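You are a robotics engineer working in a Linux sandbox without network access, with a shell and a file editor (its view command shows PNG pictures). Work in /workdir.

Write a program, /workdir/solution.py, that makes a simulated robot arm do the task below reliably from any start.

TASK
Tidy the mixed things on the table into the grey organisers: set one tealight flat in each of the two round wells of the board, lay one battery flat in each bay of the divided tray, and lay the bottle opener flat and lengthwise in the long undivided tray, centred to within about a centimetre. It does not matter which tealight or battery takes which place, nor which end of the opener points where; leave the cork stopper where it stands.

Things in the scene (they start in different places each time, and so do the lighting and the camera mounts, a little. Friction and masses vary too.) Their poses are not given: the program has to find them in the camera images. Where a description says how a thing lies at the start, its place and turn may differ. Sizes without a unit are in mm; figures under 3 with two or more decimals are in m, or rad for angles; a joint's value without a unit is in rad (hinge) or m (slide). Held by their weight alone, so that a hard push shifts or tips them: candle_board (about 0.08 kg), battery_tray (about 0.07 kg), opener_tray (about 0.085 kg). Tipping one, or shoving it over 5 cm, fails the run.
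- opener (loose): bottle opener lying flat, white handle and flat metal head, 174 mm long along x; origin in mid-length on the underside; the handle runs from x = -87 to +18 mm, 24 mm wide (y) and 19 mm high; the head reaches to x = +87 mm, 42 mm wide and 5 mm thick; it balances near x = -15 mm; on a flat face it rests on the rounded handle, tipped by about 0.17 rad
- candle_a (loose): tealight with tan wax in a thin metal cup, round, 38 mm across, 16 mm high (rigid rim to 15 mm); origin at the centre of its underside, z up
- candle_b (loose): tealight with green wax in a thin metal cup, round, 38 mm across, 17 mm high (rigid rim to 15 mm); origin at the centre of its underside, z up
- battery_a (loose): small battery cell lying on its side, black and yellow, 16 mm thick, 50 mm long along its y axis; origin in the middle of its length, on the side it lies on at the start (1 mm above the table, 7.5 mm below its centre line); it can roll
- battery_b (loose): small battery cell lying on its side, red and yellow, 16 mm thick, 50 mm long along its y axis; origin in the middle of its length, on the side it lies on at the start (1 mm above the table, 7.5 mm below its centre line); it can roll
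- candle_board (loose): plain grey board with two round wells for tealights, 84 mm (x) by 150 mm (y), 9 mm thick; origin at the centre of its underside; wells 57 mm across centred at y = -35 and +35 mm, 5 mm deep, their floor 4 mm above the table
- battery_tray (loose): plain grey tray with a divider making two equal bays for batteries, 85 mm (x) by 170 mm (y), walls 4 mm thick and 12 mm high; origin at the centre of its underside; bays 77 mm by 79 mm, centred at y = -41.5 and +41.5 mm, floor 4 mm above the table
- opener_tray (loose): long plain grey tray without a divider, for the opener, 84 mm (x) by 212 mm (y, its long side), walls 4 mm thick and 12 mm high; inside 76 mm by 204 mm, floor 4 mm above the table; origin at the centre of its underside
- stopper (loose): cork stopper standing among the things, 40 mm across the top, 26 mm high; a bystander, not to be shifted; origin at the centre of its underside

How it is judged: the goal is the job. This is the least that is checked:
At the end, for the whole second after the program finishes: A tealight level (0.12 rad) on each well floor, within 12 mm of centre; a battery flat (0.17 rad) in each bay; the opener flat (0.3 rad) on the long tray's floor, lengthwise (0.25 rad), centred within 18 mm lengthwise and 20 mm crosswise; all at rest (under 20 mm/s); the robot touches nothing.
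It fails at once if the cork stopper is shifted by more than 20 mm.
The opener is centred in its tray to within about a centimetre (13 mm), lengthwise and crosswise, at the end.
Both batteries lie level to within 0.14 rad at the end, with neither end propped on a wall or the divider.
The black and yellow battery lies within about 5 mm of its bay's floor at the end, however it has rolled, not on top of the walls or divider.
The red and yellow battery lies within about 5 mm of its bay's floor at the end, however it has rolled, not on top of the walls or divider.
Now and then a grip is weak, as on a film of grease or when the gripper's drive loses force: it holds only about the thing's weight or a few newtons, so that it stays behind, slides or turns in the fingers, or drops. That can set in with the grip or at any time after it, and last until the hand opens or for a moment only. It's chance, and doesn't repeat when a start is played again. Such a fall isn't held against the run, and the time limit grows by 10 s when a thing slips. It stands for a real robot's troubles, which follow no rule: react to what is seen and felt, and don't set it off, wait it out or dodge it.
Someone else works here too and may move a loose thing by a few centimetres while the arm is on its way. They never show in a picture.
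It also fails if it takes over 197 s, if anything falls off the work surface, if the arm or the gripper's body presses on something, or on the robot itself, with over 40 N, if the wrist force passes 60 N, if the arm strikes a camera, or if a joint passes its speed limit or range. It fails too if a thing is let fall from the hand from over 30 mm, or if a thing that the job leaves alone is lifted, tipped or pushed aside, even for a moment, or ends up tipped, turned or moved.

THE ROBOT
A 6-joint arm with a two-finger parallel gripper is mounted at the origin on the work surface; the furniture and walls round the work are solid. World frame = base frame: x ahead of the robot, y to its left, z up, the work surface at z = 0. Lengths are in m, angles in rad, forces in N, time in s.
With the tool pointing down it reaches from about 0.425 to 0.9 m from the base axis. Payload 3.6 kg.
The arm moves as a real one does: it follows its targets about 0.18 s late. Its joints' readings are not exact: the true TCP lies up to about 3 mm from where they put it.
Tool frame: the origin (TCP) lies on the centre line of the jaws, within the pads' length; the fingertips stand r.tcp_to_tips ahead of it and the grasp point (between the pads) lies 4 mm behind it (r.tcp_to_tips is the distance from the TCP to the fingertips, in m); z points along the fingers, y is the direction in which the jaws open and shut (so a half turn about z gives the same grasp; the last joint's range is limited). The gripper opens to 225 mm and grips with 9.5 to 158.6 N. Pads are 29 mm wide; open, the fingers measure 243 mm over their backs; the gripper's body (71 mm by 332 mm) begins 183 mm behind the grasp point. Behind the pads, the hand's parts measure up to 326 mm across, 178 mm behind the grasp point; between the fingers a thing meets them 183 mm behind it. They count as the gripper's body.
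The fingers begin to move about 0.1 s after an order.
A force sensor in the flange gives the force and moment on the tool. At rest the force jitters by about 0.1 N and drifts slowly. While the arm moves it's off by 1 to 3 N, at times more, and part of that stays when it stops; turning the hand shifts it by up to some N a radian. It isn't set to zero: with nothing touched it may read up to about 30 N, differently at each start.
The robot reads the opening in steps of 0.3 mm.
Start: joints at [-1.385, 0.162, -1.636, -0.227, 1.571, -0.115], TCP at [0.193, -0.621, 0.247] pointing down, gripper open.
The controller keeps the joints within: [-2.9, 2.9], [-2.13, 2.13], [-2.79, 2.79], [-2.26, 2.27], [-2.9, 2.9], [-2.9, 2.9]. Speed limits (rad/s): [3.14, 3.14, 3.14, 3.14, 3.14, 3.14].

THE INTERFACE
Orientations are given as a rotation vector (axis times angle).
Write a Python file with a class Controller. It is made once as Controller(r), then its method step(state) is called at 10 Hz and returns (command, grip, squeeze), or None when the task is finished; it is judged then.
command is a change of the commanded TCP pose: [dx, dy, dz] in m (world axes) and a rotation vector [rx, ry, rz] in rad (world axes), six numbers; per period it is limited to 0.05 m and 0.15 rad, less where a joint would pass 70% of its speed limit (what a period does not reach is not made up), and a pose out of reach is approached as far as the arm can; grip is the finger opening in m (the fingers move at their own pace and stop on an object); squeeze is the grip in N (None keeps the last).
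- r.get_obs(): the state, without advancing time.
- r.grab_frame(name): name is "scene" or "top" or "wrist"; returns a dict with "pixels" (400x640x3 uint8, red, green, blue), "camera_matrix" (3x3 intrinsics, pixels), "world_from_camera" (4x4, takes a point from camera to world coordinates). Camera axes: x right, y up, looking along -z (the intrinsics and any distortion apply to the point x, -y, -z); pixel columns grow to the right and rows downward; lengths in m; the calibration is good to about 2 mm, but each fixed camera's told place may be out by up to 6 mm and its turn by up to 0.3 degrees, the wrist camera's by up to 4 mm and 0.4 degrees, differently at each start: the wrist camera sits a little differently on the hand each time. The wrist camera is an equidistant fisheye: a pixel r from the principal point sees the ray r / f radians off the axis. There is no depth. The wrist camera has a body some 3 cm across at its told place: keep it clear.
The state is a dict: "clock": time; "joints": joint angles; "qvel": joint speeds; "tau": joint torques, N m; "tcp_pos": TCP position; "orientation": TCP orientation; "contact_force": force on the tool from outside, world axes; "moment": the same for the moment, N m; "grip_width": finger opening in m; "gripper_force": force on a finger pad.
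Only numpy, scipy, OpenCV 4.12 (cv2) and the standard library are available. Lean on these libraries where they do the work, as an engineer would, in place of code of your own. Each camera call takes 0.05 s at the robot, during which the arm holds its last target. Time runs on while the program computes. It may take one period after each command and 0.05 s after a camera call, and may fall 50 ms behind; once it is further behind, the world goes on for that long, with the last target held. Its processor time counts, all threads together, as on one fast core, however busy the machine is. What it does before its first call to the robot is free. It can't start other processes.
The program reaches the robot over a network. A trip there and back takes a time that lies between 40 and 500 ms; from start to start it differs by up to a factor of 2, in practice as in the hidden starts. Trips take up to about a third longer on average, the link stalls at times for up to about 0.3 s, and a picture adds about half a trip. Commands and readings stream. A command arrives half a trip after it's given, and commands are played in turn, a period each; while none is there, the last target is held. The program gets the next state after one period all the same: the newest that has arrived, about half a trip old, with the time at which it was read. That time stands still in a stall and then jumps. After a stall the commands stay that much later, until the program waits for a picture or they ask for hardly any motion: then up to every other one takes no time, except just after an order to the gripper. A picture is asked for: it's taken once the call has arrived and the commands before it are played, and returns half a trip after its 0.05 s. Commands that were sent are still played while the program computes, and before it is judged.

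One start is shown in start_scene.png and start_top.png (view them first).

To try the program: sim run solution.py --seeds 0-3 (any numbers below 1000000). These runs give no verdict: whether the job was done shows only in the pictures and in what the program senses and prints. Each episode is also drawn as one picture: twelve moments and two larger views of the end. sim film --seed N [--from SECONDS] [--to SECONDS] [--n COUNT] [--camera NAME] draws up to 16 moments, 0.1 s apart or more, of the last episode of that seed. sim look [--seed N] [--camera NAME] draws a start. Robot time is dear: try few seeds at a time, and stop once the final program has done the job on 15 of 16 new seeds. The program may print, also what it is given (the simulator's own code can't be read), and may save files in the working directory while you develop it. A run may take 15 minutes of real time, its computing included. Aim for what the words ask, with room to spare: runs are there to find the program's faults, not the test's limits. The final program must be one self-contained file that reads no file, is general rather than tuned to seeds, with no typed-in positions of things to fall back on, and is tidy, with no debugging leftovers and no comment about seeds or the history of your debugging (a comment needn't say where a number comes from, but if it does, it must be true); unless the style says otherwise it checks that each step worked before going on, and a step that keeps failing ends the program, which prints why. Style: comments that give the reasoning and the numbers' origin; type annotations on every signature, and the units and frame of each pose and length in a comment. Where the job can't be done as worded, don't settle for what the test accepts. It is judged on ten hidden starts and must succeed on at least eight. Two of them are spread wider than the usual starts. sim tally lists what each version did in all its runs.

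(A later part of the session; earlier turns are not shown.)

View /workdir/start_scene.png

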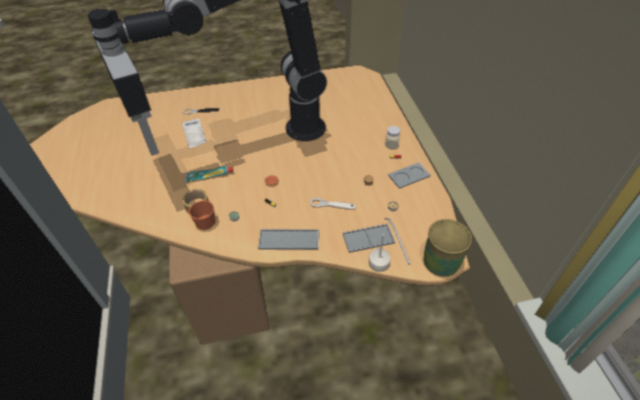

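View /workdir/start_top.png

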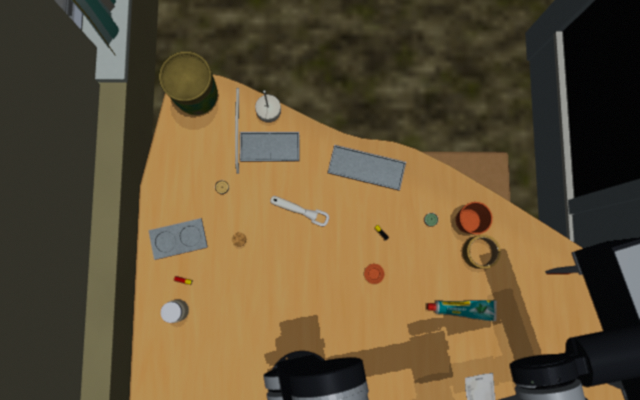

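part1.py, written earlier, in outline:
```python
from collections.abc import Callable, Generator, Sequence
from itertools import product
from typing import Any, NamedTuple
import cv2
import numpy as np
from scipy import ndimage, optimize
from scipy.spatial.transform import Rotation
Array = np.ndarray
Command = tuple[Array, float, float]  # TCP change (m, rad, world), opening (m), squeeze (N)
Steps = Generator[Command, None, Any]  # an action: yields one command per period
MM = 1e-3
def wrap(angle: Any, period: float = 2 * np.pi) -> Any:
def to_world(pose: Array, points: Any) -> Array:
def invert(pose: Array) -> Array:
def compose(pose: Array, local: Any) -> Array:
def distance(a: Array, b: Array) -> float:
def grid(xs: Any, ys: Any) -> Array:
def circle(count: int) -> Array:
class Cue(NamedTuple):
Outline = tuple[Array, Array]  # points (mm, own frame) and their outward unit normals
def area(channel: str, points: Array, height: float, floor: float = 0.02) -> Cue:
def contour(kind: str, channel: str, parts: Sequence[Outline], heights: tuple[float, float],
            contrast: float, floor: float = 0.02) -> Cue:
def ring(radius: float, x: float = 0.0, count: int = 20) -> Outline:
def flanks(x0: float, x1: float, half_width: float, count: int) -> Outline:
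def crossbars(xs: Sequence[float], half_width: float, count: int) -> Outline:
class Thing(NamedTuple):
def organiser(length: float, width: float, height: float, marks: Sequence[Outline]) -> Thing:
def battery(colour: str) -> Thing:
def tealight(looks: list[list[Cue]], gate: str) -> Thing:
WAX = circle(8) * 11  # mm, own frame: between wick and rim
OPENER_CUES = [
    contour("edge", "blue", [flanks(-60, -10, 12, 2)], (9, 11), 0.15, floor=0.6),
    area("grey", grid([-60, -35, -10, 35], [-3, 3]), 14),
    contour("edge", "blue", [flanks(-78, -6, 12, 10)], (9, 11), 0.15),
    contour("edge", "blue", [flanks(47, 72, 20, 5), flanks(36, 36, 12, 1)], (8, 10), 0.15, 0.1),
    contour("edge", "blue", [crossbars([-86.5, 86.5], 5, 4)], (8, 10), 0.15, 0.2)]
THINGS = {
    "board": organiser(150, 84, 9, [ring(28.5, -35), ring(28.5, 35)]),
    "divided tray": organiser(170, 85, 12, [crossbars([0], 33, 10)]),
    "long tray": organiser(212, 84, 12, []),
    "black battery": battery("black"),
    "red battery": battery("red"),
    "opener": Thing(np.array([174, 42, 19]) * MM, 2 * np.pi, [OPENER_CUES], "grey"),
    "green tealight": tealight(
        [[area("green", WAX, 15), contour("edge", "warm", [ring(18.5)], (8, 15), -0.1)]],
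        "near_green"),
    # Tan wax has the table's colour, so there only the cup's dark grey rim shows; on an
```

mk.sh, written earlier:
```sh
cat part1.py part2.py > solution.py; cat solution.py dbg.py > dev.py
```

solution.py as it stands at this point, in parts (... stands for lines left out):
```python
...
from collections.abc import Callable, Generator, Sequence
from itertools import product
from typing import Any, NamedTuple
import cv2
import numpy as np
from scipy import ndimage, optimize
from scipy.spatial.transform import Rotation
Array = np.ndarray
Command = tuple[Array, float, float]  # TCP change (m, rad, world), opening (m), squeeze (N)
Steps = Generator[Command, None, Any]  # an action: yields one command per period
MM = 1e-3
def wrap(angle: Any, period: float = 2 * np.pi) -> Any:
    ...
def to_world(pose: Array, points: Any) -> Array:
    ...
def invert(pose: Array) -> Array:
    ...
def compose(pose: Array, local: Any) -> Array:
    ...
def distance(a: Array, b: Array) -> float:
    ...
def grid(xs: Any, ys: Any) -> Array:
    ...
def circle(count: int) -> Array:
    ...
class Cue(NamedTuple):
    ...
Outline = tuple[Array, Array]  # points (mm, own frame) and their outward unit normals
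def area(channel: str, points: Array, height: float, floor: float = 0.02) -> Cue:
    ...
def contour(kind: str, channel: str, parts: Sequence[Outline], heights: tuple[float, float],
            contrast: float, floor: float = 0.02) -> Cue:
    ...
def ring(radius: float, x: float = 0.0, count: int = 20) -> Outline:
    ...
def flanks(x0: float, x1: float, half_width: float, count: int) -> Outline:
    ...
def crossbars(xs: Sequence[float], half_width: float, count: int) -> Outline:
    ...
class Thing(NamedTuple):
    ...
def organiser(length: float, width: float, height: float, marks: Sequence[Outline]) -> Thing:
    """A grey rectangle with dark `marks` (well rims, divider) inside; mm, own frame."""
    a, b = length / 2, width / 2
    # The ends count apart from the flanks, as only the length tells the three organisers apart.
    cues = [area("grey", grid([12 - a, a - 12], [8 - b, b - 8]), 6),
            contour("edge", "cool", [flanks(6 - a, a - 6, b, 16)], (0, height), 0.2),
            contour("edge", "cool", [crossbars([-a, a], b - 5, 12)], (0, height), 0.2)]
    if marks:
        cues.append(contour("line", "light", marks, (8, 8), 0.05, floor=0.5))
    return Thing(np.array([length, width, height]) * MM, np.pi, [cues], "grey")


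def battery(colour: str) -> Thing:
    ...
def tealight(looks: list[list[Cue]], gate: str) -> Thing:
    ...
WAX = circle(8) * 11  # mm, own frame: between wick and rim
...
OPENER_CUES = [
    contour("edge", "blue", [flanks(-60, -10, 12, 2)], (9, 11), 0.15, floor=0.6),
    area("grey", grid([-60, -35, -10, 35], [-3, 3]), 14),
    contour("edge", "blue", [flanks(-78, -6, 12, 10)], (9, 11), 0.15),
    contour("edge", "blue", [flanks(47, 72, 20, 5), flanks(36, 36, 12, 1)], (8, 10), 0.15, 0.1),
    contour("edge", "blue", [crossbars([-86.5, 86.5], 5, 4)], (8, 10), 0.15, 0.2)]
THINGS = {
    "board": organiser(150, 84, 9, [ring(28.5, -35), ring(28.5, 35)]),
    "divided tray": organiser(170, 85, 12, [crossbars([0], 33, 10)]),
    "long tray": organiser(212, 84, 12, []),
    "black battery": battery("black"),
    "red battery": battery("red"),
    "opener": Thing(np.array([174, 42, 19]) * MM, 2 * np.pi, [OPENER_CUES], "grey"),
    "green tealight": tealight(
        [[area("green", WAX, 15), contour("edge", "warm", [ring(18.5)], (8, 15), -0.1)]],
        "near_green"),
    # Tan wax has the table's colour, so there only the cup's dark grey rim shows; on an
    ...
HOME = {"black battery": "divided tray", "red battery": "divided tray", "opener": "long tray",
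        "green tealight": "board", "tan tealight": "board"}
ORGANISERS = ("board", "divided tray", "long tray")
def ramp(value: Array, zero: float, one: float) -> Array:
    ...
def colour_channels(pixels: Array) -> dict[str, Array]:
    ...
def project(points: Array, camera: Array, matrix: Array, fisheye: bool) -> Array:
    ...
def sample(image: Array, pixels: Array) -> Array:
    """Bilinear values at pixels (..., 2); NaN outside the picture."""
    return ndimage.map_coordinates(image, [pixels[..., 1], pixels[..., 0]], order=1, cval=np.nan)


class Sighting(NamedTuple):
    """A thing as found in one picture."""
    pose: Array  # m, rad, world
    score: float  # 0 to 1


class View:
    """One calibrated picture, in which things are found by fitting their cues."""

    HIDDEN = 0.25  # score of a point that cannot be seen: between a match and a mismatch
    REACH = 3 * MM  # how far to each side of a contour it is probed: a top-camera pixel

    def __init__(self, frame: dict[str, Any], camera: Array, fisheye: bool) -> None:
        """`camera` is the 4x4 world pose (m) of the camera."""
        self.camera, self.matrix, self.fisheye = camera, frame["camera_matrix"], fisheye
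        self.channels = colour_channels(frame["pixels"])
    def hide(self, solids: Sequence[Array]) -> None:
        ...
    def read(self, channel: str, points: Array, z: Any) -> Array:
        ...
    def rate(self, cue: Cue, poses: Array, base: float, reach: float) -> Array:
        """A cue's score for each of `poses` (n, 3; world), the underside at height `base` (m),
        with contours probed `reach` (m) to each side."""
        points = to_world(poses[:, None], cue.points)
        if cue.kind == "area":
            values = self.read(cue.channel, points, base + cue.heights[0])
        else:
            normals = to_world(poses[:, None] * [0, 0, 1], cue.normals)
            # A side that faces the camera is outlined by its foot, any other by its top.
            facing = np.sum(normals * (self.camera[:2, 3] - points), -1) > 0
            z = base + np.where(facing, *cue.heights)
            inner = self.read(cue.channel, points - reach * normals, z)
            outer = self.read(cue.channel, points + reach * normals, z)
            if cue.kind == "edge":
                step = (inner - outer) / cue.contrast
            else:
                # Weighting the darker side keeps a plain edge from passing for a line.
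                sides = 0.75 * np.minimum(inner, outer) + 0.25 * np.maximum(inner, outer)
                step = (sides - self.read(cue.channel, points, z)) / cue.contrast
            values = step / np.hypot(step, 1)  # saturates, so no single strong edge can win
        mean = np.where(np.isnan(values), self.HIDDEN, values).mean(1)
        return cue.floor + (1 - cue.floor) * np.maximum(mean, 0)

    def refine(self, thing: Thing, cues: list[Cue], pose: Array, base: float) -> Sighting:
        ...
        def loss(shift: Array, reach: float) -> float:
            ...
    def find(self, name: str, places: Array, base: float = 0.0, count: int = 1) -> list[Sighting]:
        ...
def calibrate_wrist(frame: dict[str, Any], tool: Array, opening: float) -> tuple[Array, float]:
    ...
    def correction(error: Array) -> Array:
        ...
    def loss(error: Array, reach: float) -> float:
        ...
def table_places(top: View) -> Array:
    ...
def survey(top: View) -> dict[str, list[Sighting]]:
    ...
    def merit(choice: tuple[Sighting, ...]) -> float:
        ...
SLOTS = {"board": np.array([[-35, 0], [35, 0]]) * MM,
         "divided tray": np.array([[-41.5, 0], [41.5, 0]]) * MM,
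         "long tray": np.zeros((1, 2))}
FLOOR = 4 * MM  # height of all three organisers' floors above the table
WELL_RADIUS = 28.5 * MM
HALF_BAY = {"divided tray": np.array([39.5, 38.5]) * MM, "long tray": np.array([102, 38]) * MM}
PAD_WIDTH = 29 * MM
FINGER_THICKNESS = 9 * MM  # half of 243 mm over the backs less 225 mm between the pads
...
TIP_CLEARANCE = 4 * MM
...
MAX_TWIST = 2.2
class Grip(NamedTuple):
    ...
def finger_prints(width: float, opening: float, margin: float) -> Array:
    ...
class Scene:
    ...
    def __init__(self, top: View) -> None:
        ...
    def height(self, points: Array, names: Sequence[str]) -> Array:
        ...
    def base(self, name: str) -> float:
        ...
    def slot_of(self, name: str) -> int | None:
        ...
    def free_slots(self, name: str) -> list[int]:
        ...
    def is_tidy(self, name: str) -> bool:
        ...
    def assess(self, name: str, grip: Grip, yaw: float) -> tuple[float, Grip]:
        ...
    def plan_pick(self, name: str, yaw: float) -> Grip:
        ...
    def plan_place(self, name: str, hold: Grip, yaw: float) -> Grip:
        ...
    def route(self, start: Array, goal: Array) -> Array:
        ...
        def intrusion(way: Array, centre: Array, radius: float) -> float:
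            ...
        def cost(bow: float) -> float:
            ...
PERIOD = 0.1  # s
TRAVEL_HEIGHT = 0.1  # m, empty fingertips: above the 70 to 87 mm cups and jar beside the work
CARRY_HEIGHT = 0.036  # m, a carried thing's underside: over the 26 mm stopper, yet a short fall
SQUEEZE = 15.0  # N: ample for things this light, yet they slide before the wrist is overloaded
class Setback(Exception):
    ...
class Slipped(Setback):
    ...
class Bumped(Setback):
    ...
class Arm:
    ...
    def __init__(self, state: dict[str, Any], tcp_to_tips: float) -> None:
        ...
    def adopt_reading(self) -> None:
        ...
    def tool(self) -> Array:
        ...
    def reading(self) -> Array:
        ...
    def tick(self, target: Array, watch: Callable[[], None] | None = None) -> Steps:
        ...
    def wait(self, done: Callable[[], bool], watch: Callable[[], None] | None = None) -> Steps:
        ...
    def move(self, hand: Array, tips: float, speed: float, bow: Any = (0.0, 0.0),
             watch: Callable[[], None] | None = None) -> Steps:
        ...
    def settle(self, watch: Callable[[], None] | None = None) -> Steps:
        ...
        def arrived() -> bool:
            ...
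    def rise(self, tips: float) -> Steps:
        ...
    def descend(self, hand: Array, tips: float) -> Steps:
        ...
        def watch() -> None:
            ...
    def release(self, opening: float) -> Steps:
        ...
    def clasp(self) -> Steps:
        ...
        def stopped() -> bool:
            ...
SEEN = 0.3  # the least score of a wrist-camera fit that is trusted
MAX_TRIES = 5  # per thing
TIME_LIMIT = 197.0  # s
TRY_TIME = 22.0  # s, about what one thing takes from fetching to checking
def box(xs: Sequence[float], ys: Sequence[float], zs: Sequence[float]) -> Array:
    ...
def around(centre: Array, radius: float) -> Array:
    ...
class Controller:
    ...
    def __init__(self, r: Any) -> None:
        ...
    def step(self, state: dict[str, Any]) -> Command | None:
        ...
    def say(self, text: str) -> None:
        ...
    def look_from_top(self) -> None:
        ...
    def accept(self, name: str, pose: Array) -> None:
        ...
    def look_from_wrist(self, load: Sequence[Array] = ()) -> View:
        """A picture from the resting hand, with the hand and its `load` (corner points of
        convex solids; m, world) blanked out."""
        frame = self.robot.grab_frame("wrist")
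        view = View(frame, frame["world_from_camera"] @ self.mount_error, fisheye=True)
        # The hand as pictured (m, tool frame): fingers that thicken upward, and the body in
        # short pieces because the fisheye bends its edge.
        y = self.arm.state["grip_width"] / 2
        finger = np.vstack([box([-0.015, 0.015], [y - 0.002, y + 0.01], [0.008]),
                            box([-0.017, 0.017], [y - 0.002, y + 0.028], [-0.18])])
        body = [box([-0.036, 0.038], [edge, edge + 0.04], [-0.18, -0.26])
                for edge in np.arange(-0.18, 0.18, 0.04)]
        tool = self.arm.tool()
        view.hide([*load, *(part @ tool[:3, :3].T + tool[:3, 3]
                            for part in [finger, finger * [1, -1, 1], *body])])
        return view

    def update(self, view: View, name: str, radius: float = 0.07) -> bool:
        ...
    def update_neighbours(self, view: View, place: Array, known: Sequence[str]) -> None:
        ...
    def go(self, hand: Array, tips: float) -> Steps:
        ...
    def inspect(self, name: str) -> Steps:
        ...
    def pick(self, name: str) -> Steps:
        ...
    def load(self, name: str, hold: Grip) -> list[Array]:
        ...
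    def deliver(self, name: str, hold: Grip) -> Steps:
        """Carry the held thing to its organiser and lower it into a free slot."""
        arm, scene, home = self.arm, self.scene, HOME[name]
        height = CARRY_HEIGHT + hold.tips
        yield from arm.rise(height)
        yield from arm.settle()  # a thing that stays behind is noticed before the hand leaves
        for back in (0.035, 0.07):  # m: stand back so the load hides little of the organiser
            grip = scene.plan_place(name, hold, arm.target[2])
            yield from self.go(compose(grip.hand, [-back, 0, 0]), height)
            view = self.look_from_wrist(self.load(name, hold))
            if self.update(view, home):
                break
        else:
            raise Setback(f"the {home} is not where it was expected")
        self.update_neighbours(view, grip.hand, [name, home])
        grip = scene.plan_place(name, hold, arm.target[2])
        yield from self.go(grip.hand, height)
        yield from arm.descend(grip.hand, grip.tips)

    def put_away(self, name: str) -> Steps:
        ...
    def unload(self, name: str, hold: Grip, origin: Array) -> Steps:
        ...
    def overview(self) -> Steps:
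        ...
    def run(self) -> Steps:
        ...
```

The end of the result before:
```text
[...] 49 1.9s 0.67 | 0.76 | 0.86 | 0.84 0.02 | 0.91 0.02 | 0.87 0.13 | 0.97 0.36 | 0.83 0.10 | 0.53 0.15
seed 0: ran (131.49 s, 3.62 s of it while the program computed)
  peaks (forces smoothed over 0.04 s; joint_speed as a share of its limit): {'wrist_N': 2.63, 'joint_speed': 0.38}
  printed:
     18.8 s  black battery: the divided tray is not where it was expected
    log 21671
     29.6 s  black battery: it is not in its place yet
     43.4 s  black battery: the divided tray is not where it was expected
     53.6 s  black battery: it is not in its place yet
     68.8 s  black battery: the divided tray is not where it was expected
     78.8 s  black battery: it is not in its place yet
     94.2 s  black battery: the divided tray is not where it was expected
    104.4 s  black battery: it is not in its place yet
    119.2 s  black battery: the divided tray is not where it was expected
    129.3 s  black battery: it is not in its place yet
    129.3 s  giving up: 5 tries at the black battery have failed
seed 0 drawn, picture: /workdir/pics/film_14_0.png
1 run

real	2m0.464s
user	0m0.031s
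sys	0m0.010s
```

```bash
cd /workdir; cat > show.py <<'E'
import sys,pickle
from solution import *
np.set_printoptions(precision=2,suppress=True,linewidth=200)
def mkview(e,me):
    if e['cam']=='top': return View(e['f'],e['f']['world_from_camera'],False)
    class R:
        tcp_to_tips=.008
        def get_obs(s):return e['st']
        def grab_frame(s,n):return e['f']
    c=Controller(R());c.mount_error=me;return c.look_from_wrist(e['load'])
if __name__=='__main__':
    log,F,me=pickle.load(open(f'd/r{sys.argv[1]}.pkl','rb'));a,b=map(float,sys.argv[2:4]);I=[]
    for e in F:
        t=e['st']['clock']
        if not a<=t<=b: continue
        v=mkview(e,me);im=e['f']['pixels'][...,::-1].copy();im[np.isnan(v.channels['light']),0]=130;im=cv2.resize(im,None,fx=2,fy=2,interpolation=2);o=f'{t:.1f} '
        for n,c,base,L in e['fits']:
            if not L: o+=f'{n} none; ';continue
            p,s=L[0];x,y=THINGS[n].size[:2]/2;P=to_world(p,[[x,y],[0,y],[-x,y],[-x,-y],[0,-y],[x,-y]] if THINGS[n].period else circle(16)*x)
            for q in project(np.c_[P,np.full(len(P),base+.01)],v.camera,v.matrix,v.fisheye): cv2.circle(im,tuple((q*2+.5).round().astype(int)),2,(255,0,255) if s>.3 else (0,0,255),-1)
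            o+=f'{n} {s:.2f} {p[0]*1e3:.1f},{p[1]*1e3:.1f},{p[2]:.2f} '+str(max((np.array([v.rate(c,p[None],base,.002)[0] for c in cs]) for cs in THINGS[n].looks),key=np.prod))+'; '
        print(o);im=im[120:600,290:930].copy();cv2.putText(im,f'{t:.1f}',(5,30),0,1,(255,255,255),2);I.append(im)
    I=I[:12]
    while len(I)%3:I.append(I[0]*0)
    cv2.imwrite('m.png',np.vstack([np.hstack(I[i:i+3]) for i in range(0,len(I),3)]))
E
cat > tr.py <<'E'
import sys,pickle,numpy as np
np.set_printoptions(precision=1,suppress=True,linewidth=200)
log,F,me=pickle.load(open(f'd/r{sys.argv[1]}.pkl','rb'));a,b=map(float,sys.argv[2:4])
for st,t,o,h in log[::int(sys.argv[4]) if len(sys.argv)>4 else 1]:
    if a<=st['clock']<=b: print(f"{st['clock']:.2f} tz {t[3]*1e3:.1f}",(st['tcp_pos']-[0,0,.008])*1e3,f"o {o*1e3:.1f} w {st['grip_width']*1e3:.1f} gf {st['gripper_force']:.1f}",st['contact_force'])
E
python3 show.py 21671 1 30; python3 tr.py 21671 10 15 2
```

View /workdir/m.png

```text
6.4 black battery 0.90 352.4,-250.7,1.02 [1.  1.  0.9]; board 0.23 451.4,-232.7,1.33 [0.82 0.72 0.59 0.66]; 
8.4 black battery 0.92 352.3,-250.0,1.02 [1.   1.   0.92]; 
17.0 divided tray 0.16 657.5,126.7,1.72 [0.63 0.68 0.53 0.68]; 
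18.8 divided tray 0.20 658.2,128.7,1.72 [0.82 0.76 0.64 0.5 ]; 
29.6 black battery 0.90 353.2,-250.1,1.02 [1.  1.  0.9]; board 0.15 451.3,-232.7,1.33 [0.63 0.58 0.59 0.67]; 
10.04 tz 4.0 [ 352.3 -250.8   19.5] o 34.0 w 34.1 gf 0.0 [ 12.   10.2 -22. ]
10.22 tz 4.0 [ 352.2 -250.7   12. ] o 34.0 w 34.1 gf 0.0 [ 11.4  10.  -21.5]
10.39 tz 4.0 [ 352.1 -250.6    7.2] o 34.0 w 34.1 gf 0.0 [ 12.2   9.7 -22.3]
10.62 tz 4.0 [ 352.1 -250.6    4.8] o 0.0 w 34.1 gf 0.0 [ 12.2   9.5 -21.6]
10.83 tz 4.0 [ 352.2 -250.6    4.6] o 0.0 w 34.1 gf 0.0 [ 12.1   9.5 -21.5]
11.05 tz 4.0 [ 352.2 -250.6    4.5] o 0.0 w 30.2 gf 0.0 [ 12.1  10.2 -21. ]
11.22 tz 4.0 [ 352.1 -250.6    4.5] o 0.0 w 16.3 gf 15.0 [ 12.1   9.7 -21.9]
11.43 tz 4.0 [ 352.3 -250.4    4.5] o 0.0 w 16.3 gf 15.0 [ 12.    9.7 -21.6]
11.64 tz 11.1 [ 352.3 -250.3    4.5] o 13.8 w 16.3 gf 15.0 [ 11.8   9.4 -21.4]
11.85 tz 25.8 [ 352.3 -250.3    4.5] o 13.8 w 16.3 gf 15.0 [ 11.9   9.5 -21.5]
12.03 tz 38.0 [ 351.2 -249.3    4.6] o 13.8 w 16.3 gf 15.0 [ 12.8   8.3 -22.7]
12.24 tz 40.0 [ 349.5 -247.6   14.6] o 13.8 w 16.3 gf 15.0 [ 12.4  10.  -22.7]
12.40 tz 40.0 [ 349.8 -247.8   25.6] o 13.8 w 16.3 gf 15.0 [ 11.2   9.9 -23. ]
12.57 tz 40.0 [ 350.4 -248.5   34.9] o 13.8 w 16.3 gf 15.0 [ 12.2  10.3 -21.9]
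12.82 tz 40.0 [ 351.7 -249.8   39.5] o 13.8 w 16.3 gf 15.0 [ 12.1   9.7 -22.6]
13.03 tz 40.0 [ 352.1 -250.1   40.2] o 13.8 w 16.3 gf 15.0 [ 12.3   9.2 -22.5]
13.25 tz 40.0 [ 352.3 -250.3   40.4] o 13.8 w 16.3 gf 15.0 [ 12.2   9.6 -22.3]
13.45 tz 40.0 [ 353.4 -249.1   40.6] o 13.8 w 16.3 gf 15.0 [ 11.2   9.7 -21.7]
13.62 tz 40.0 [ 357.6 -244.7   41.2] o 13.8 w 16.3 gf 15.0 [ 11.2   9.3 -23.1]
13.84 tz 40.0 [ 368.4 -233.1   42.6] o 13.8 w 16.3 gf 15.0 [ 10.7   8.5 -21.5]
14.00 tz 40.0 [ 378.2 -220.4   41.6] o 13.8 w 16.3 gf 15.0 [ 11.1  10.  -20.9]
14.25 tz 40.0 [ 398.4 -195.6   40.6] o 13.8 w 16.3 gf 15.0 [ 11.7   9.3 -22.6]
14.39 tz 40.0 [ 412.1 -179.4   40.6] o 13.8 w 16.3 gf 15.0 [ 11.5   9.2 -22.1]
14.62 tz 40.0 [ 436.8 -151.    40.9] o 13.8 w 16.3 gf 15.0 [ 10.7   9.6 -22.3]
14.82 tz 40.0 [ 461.3 -122.2   41. ] o 13.8 w 16.3 gf 15.0 [  9.3  11.1 -21.9]
```

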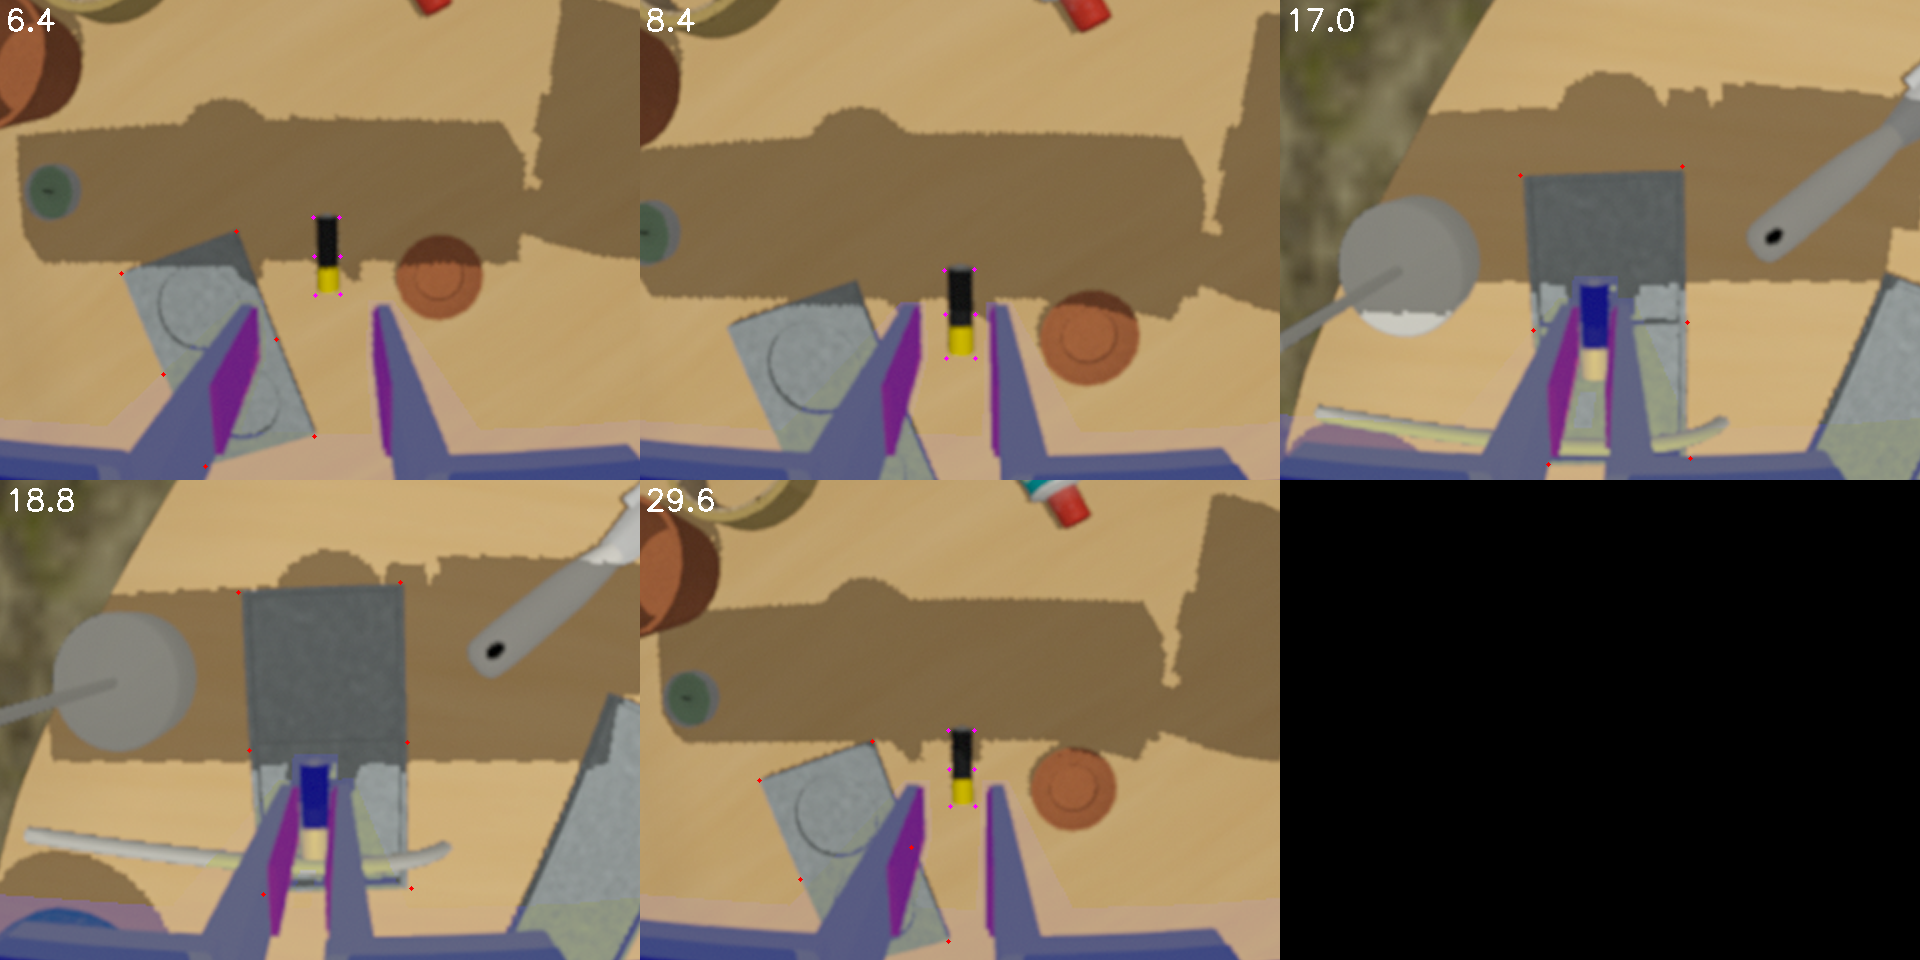

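```bash
cd /workdir; cat > ed.py <<'E'
def rep(a,b):
    s=open('/workdir/solution.py').read()
    assert s.count(a)==1,(s.count(a),a)
    open('/workdir/solution.py','w').write(s.replace(a,b))
E
rm part1.py part2.py; sed -i 's/from part1/from solution/' t_top.py; echo 'cat solution.py dbg.py > dev.py' > mk.sh
python3 - <<'E'
from ed import rep
rep('''    HIDDEN = 0.25  # score of a point that cannot be seen: between a match and a mismatch
''','''    # A point that cannot be seen scores between a match and a mismatch, and counts for little.
    HIDDEN_SCORE, HIDDEN_WEIGHT = 0.25, 0.3
''')
rep('''        mean = np.where(np.isnan(values), self.HIDDEN, values).mean(1)
''','''        hidden = np.isnan(values)
        mean = np.average(np.where(hidden, self.HIDDEN_SCORE, values), 1,
                          np.where(hidden, self.HIDDEN_WEIGHT, 1.0))
''')
rep('(8, 8), 0.05, floor=0.5)','(8, 8), 0.04, floor=0.6)')
rep('y + 0.028]','y + 0.021]');rep('[-0.036, 0.038]','[-0.035, 0.035]')
rep('''        for back in (0.035, 0.07):  # m: stand back so the load hides little of the organiser
            grip = scene.plan_place(name, hold, arm.target[2])
            yield from self.go(compose(grip.hand, [-back, 0, 0]), height)
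''','''        for back in (0.045, 0.08):  # m: stand back so the hand hides little of the organiser
            grip = scene.plan_place(name, hold, arm.target[2])
            middle = np.r_[scene.poses[home][:2], grip.hand[2]]
            yield from self.go(compose(middle, [-back, 0, 0]), height)
''')
E
sh mk.sh; time sim run dev.py --seeds 0-2
```

```text
seed 0: stopped at 64.10 s: the force at the wrist passed 60 N (64.1 s, 2.86 s of it while the program computed)
  peaks (forces smoothed over 0.04 s; joint_speed as a share of its limit): {'wrist_N': 62.1, 'joint_speed': 0.38}
  printed:
     22.5 s  black battery: in place [-0.5 -0.6]-0.00
     41.4 s  red battery: in place [-1.7 -2.6]-0.01
     58.4 s  opener: in place [-0.6 -0.4]+0.00
seed 1: ran (108.92 s, 6.98 s of it while the program computed)
  peaks (forces smoothed over 0.04 s; joint_speed as a share of its limit): {'wrist_N': 3.49, 'joint_speed': 0.33}
  printed:
     27.5 s  black battery: in place [ 1.9 -1.8]+0.03
     46.4 s  red battery: in place [-1.4  0.2]+0.03
     63.6 s  opener: in place [ 0.4 -1.8]+0.01
     83.0 s  green tealight: in place [ 0.6 -1.1]
    101.0 s  tan tealight: in place [-0.1  0.3]
    104.8 s  done: all five things are in their places [-2.2 -3.7]-0.00 [-2.5 -1.7]-0.02 [-0.6 -2.8]+0.02 [ 0.1 -1.4] [ 1.  -0.7]
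    log 19434
seed 2: ran (155.84 s, 14.86 s of it while the program computed)
  peaks (forces smoothed over 0.04 s; joint_speed as a share of its limit): {'wrist_N': 5.86, 'joint_speed': 0.37}; upsets: ['candle_a was moved 19 mm at 14.8 s']
  printed:
     23.9 s  black battery: in place [ 0.3 -0.6]+0.01
     41.5 s  red battery: in place [-1.5  0.4]+0.02
     61.3 s  opener: it is not to be seen after letting go
    log 82153
     66.8 s  opener: it is not where it was expected
     88.2 s  green tealight: in place [-0.3  0.2]
     94.1 s  tan tealight: it is not under the hand
    111.1 s  opener: in place [0.2 0. ]-0.02
    116.6 s  tan tealight: it is not under the hand
    121.7 s  tan tealight: it is not under the hand
    127.3 s  tan tealight: it is not under the hand
    147.2 s  tan tealight: in place [0.9 0.7]
    151.6 s  done: all five things are in their places [ 2.  -2.2]+0.06 [ 3.  -1.3]+0.02 [-0.3 -0.5]+0.01 [0.5 0.6] [ 2.  -0.2]
seed 0 drawn, picture: /workdir/pics/film_17_0.png
seed 1 drawn, picture: /workdir/pics/film_17_1.png
seed 2 drawn, picture: /workdir/pics/film_17_2.png
3 run

real	2m31.000s
user	0m0.026s
sys	0m0.016s
```

```bash
cd /workdir; sim film --seed 0 --from 59 --to 64.1 --n 6 --camera wrist; python3 show.py 82153 55 112
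```

View /workdir/m.png

View /workdir/pics/film_17_0.png

```text
picture: /workdir/pics/part_0_0.png
55.6 long tray 0.54 630.8,-172.0,1.41 [0.83 0.86 0.76]; 
61.3 opener 0.27 635.9,-172.6,4.65 [0.84 1.   0.58 0.67 0.81]; opener 0.27 635.9,-173.1,4.65 [0.84 1.   0.59 0.67 0.8 ]; 
66.8 board 0.73 387.9,258.9,1.37 [1.   0.89 0.9  0.78]; divided tray 0.82 567.7,59.0,1.35 [1.   0.89 0.82 0.81]; long tray 0.87 638.8,-169.4,1.39 [1.   0.88 0.88]; black battery 0.94 560.9,19.9,6.12 [1.   1.   0.87]; red battery 0.94 578.8,102.2,6.08 [1.   1.   0.87]; opener 0.72 639.0,-170.6,4.54 [0.9  1.   0.82 0.86 0.92]; green tealight 0.97 372.5,399.2,0.00 [1.   0.95]; tan tealight 0.81 502.0,-179.7,0.00 [0.76 1.   0.73 0.98]; stopper 0.47 325.0,131.9,0.00 [0.98 1.   0.57 0.67]; 
73.0 green tealight 0.94 367.2,395.6,0.00 [1.   0.94]; board 0.67 383.4,256.2,1.38 [1.   0.9  0.88 0.84]; 
75.9 green tealight 0.94 366.9,395.5,0.00 [1.   0.94]; 
82.4 board 0.52 380.9,254.9,1.38 [0.83 0.89 0.77 0.92]; 
88.2 green tealight 0.78 374.3,220.5,0.00 [1.   0.78]; board 0.62 381.1,255.2,1.38 [0.93 0.89 0.88 0.86]; stopper 0.36 319.9,133.4,0.00 [0.82 0.83 0.78 0.68]; 
91.5 tan tealight 0.71 497.5,-180.7,0.00 [0.88 1.   0.84 0.96]; long tray 0.81 630.6,-169.3,1.40 [1.   0.91 0.9 ]; opener 0.11 637.7,-169.6,4.67 [0.81 1.   0.47 0.45 0.62]; 
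94.1 tan tealight 0.06 488.8,-215.4,0.00 [0.47 0.89 0.25 0.6 ]; 
98.5 opener 0.23 625.0,-170.0,1.61 [0.94 1.   0.69 0.43 0.82]; opener 0.12 635.9,-191.6,4.67 [0.8  1.   0.44 0.5  0.69]; 
101.2 opener 0.18 623.4,-171.2,1.60 [0.91 1.   0.67 0.43 0.68]; opener 0.17 623.3,-171.4,1.60 [0.91 1.   0.66 0.43 0.67]; 
105.0 opener 0.14 204.8,-455.8,4.72 [0.9  1.   0.52 0.54 0.56]; opener 0.14 207.5,-438.0,4.73 [0.8  1.   0.49 0.56 0.66]; 
107.4 opener 0.24 196.9,-441.3,1.43 [0.87 0.88 0.58 0.74 0.72]; opener 0.28 196.1,-448.2,1.43 [0.85 0.88 0.59 0.78 0.82]; 
111.1 opener 0.09 633.8,-201.5,0.84 [0.79 1.   0.35 0.49 0.71]; opener 0.35 631.9,-171.0,4.53 [0.81 1.   0.57 0.84 0.91]; long tray 0.69 631.9,-171.2,1.40 [0.93 0.86 0.86];
```

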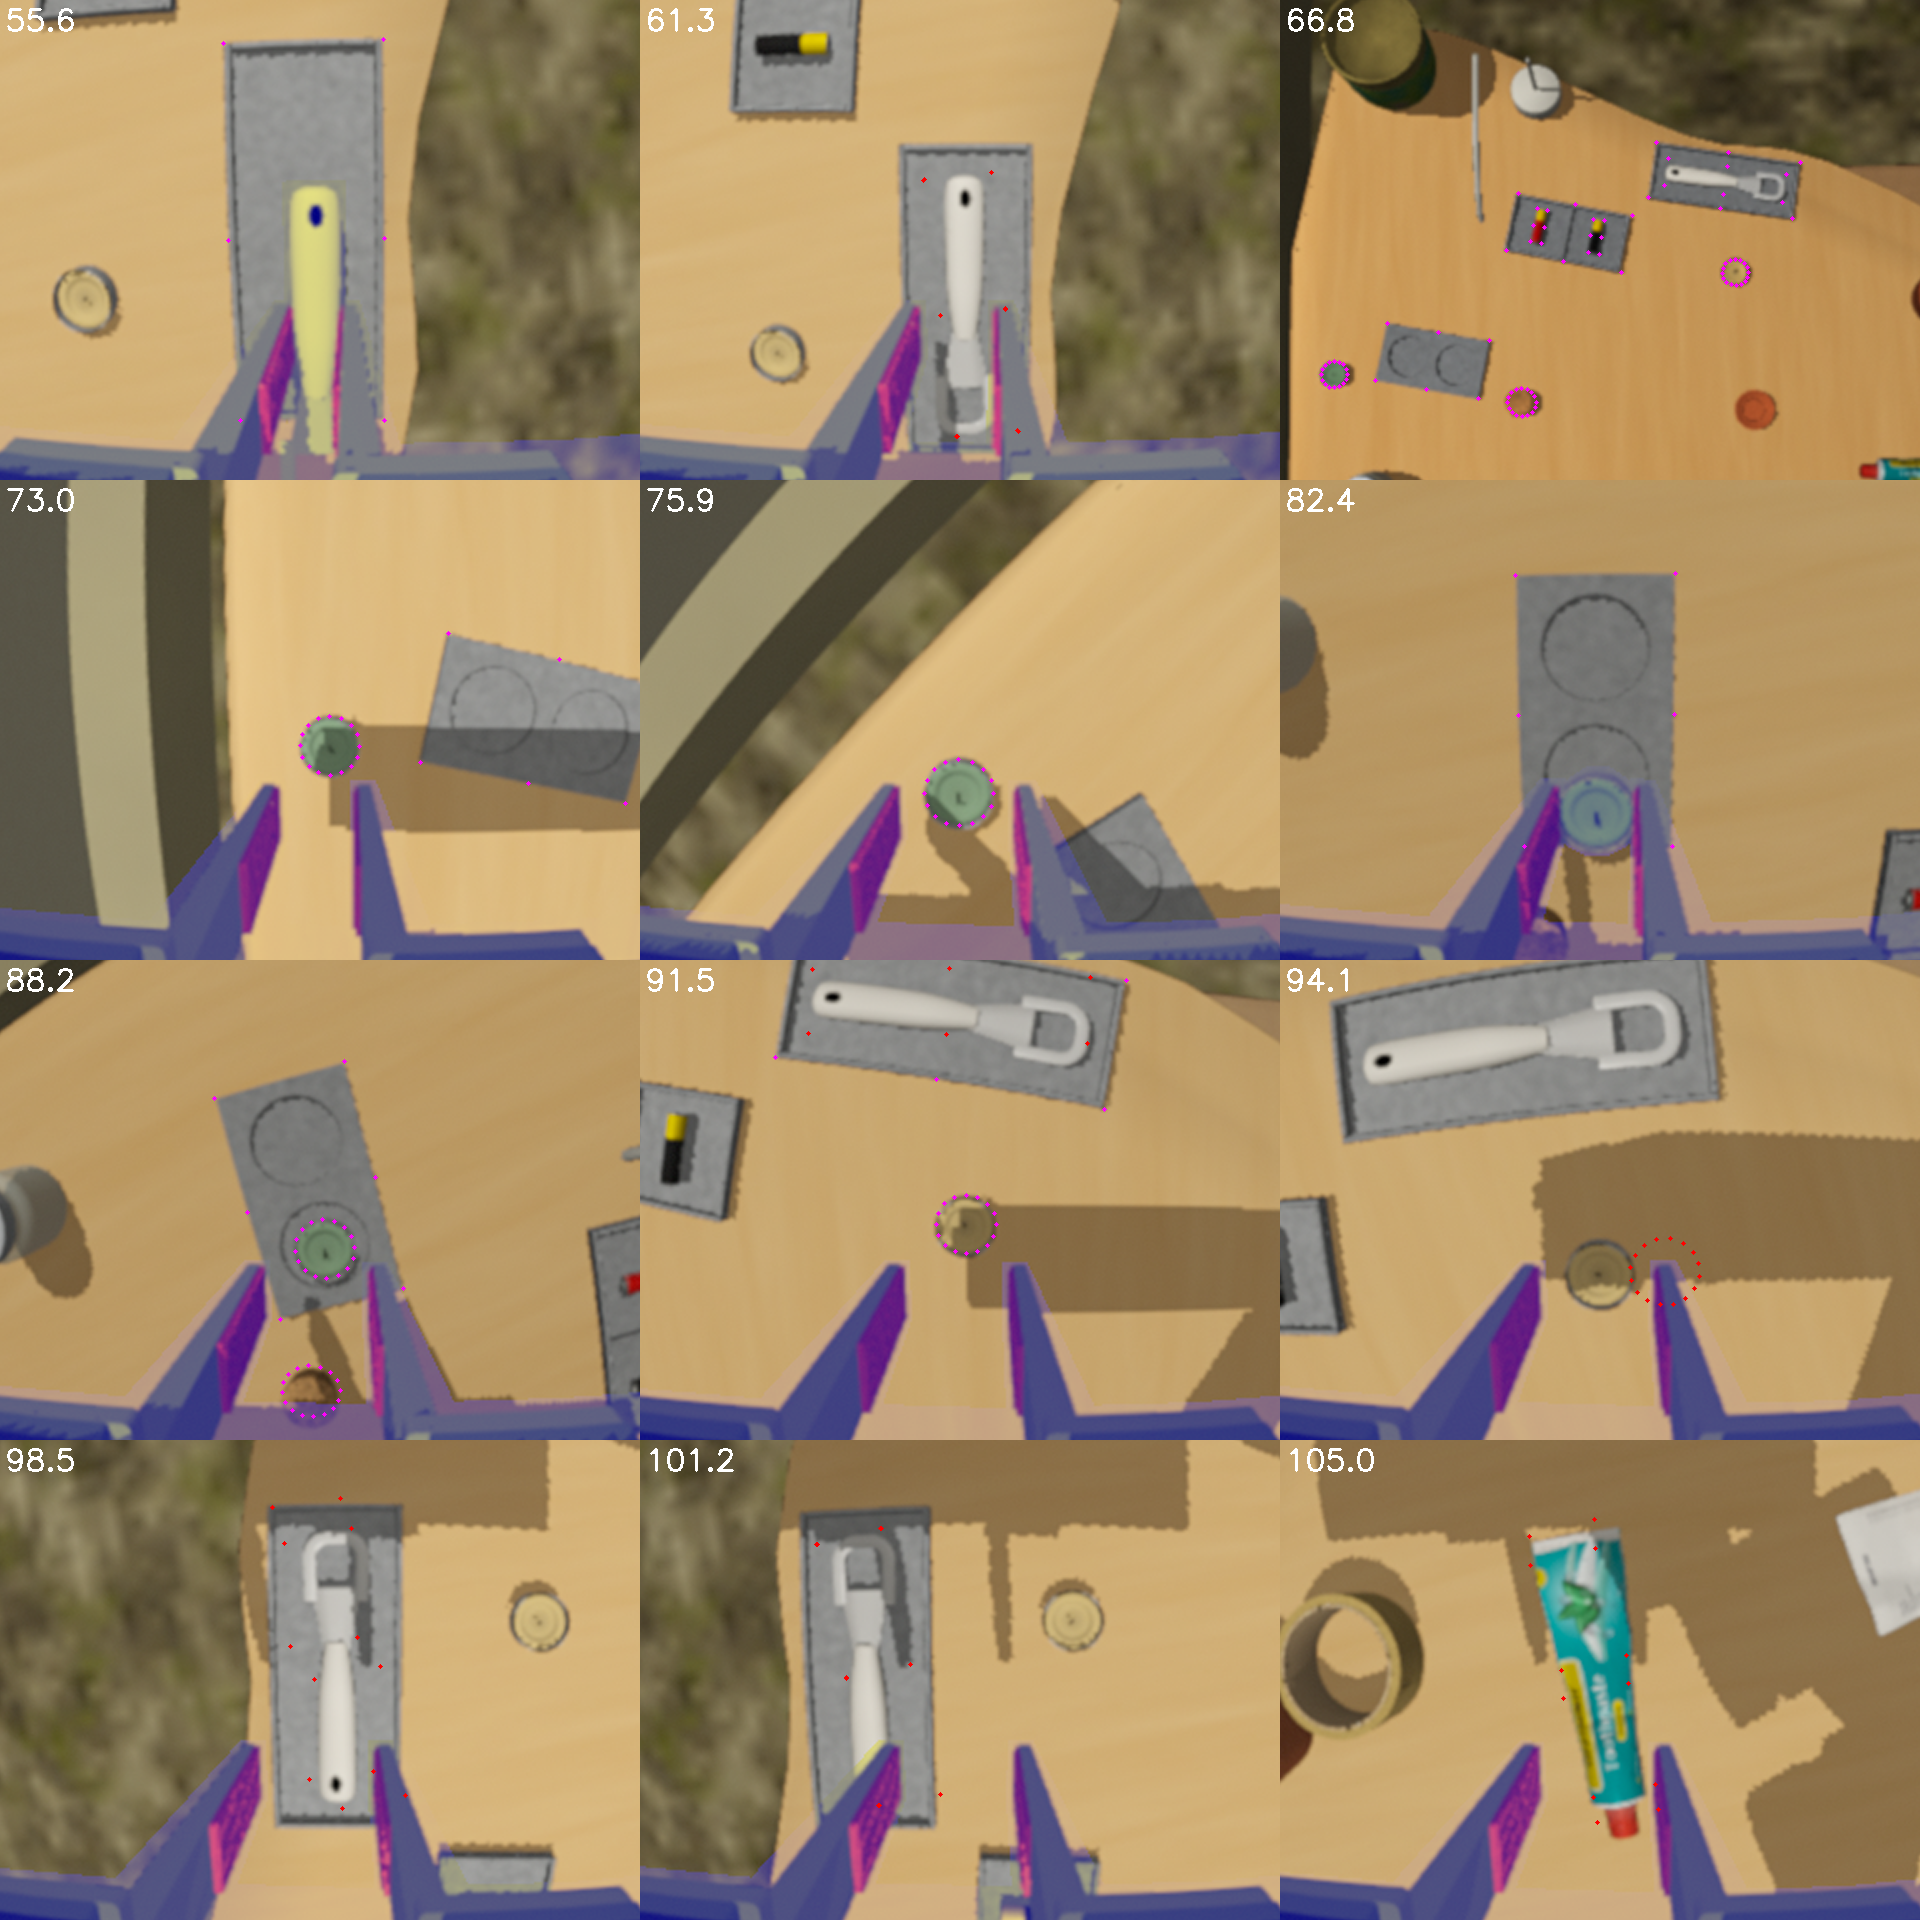

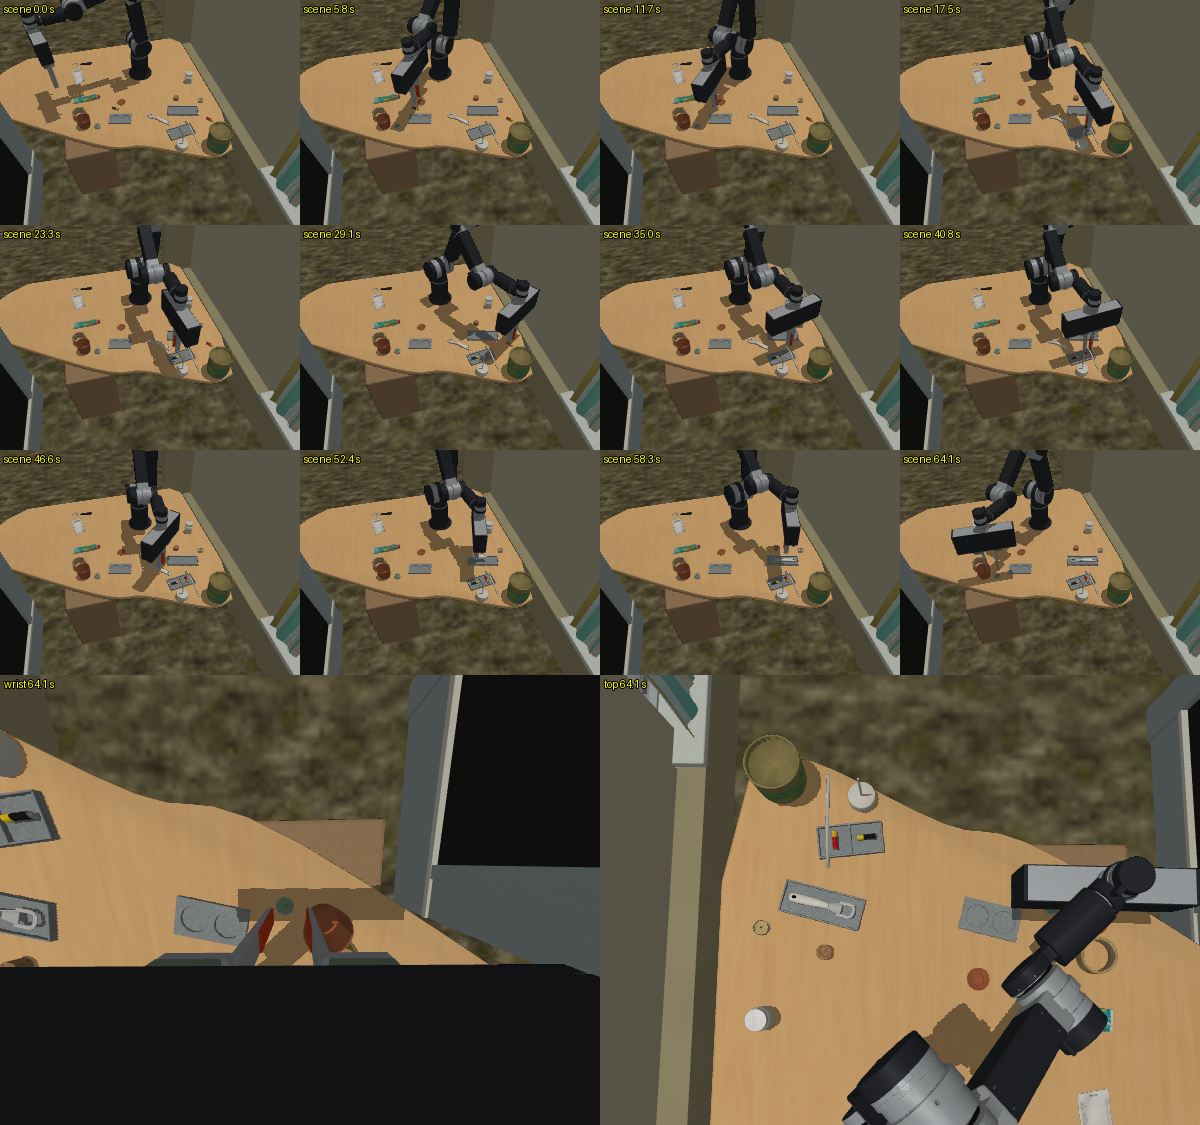

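```bash
cd /workdir; cp pics/part_0_0.png m0.png; sim film --seed 0 --from 62.6 --to 64.1 --n 4 --camera scene; sim film --seed 0 --from 62.6 --to 64.1 --n 4 --camera wrist
```

View /workdir/pics/part_0_1.png

View /workdir/pics/part_0_2.png

```text
picture: /workdir/pics/part_1_0.png
picture: /workdir/pics/part_2_0.png
```

```text
The path /workdir/pics/part_0_1.png does not exist. Please provide a valid path.
```

```text
The path /workdir/pics/part_0_2.png does not exist. Please provide a valid path.
```

View /workdir/pics/part_1_0.png

View /workdir/pics/part_2_0.png

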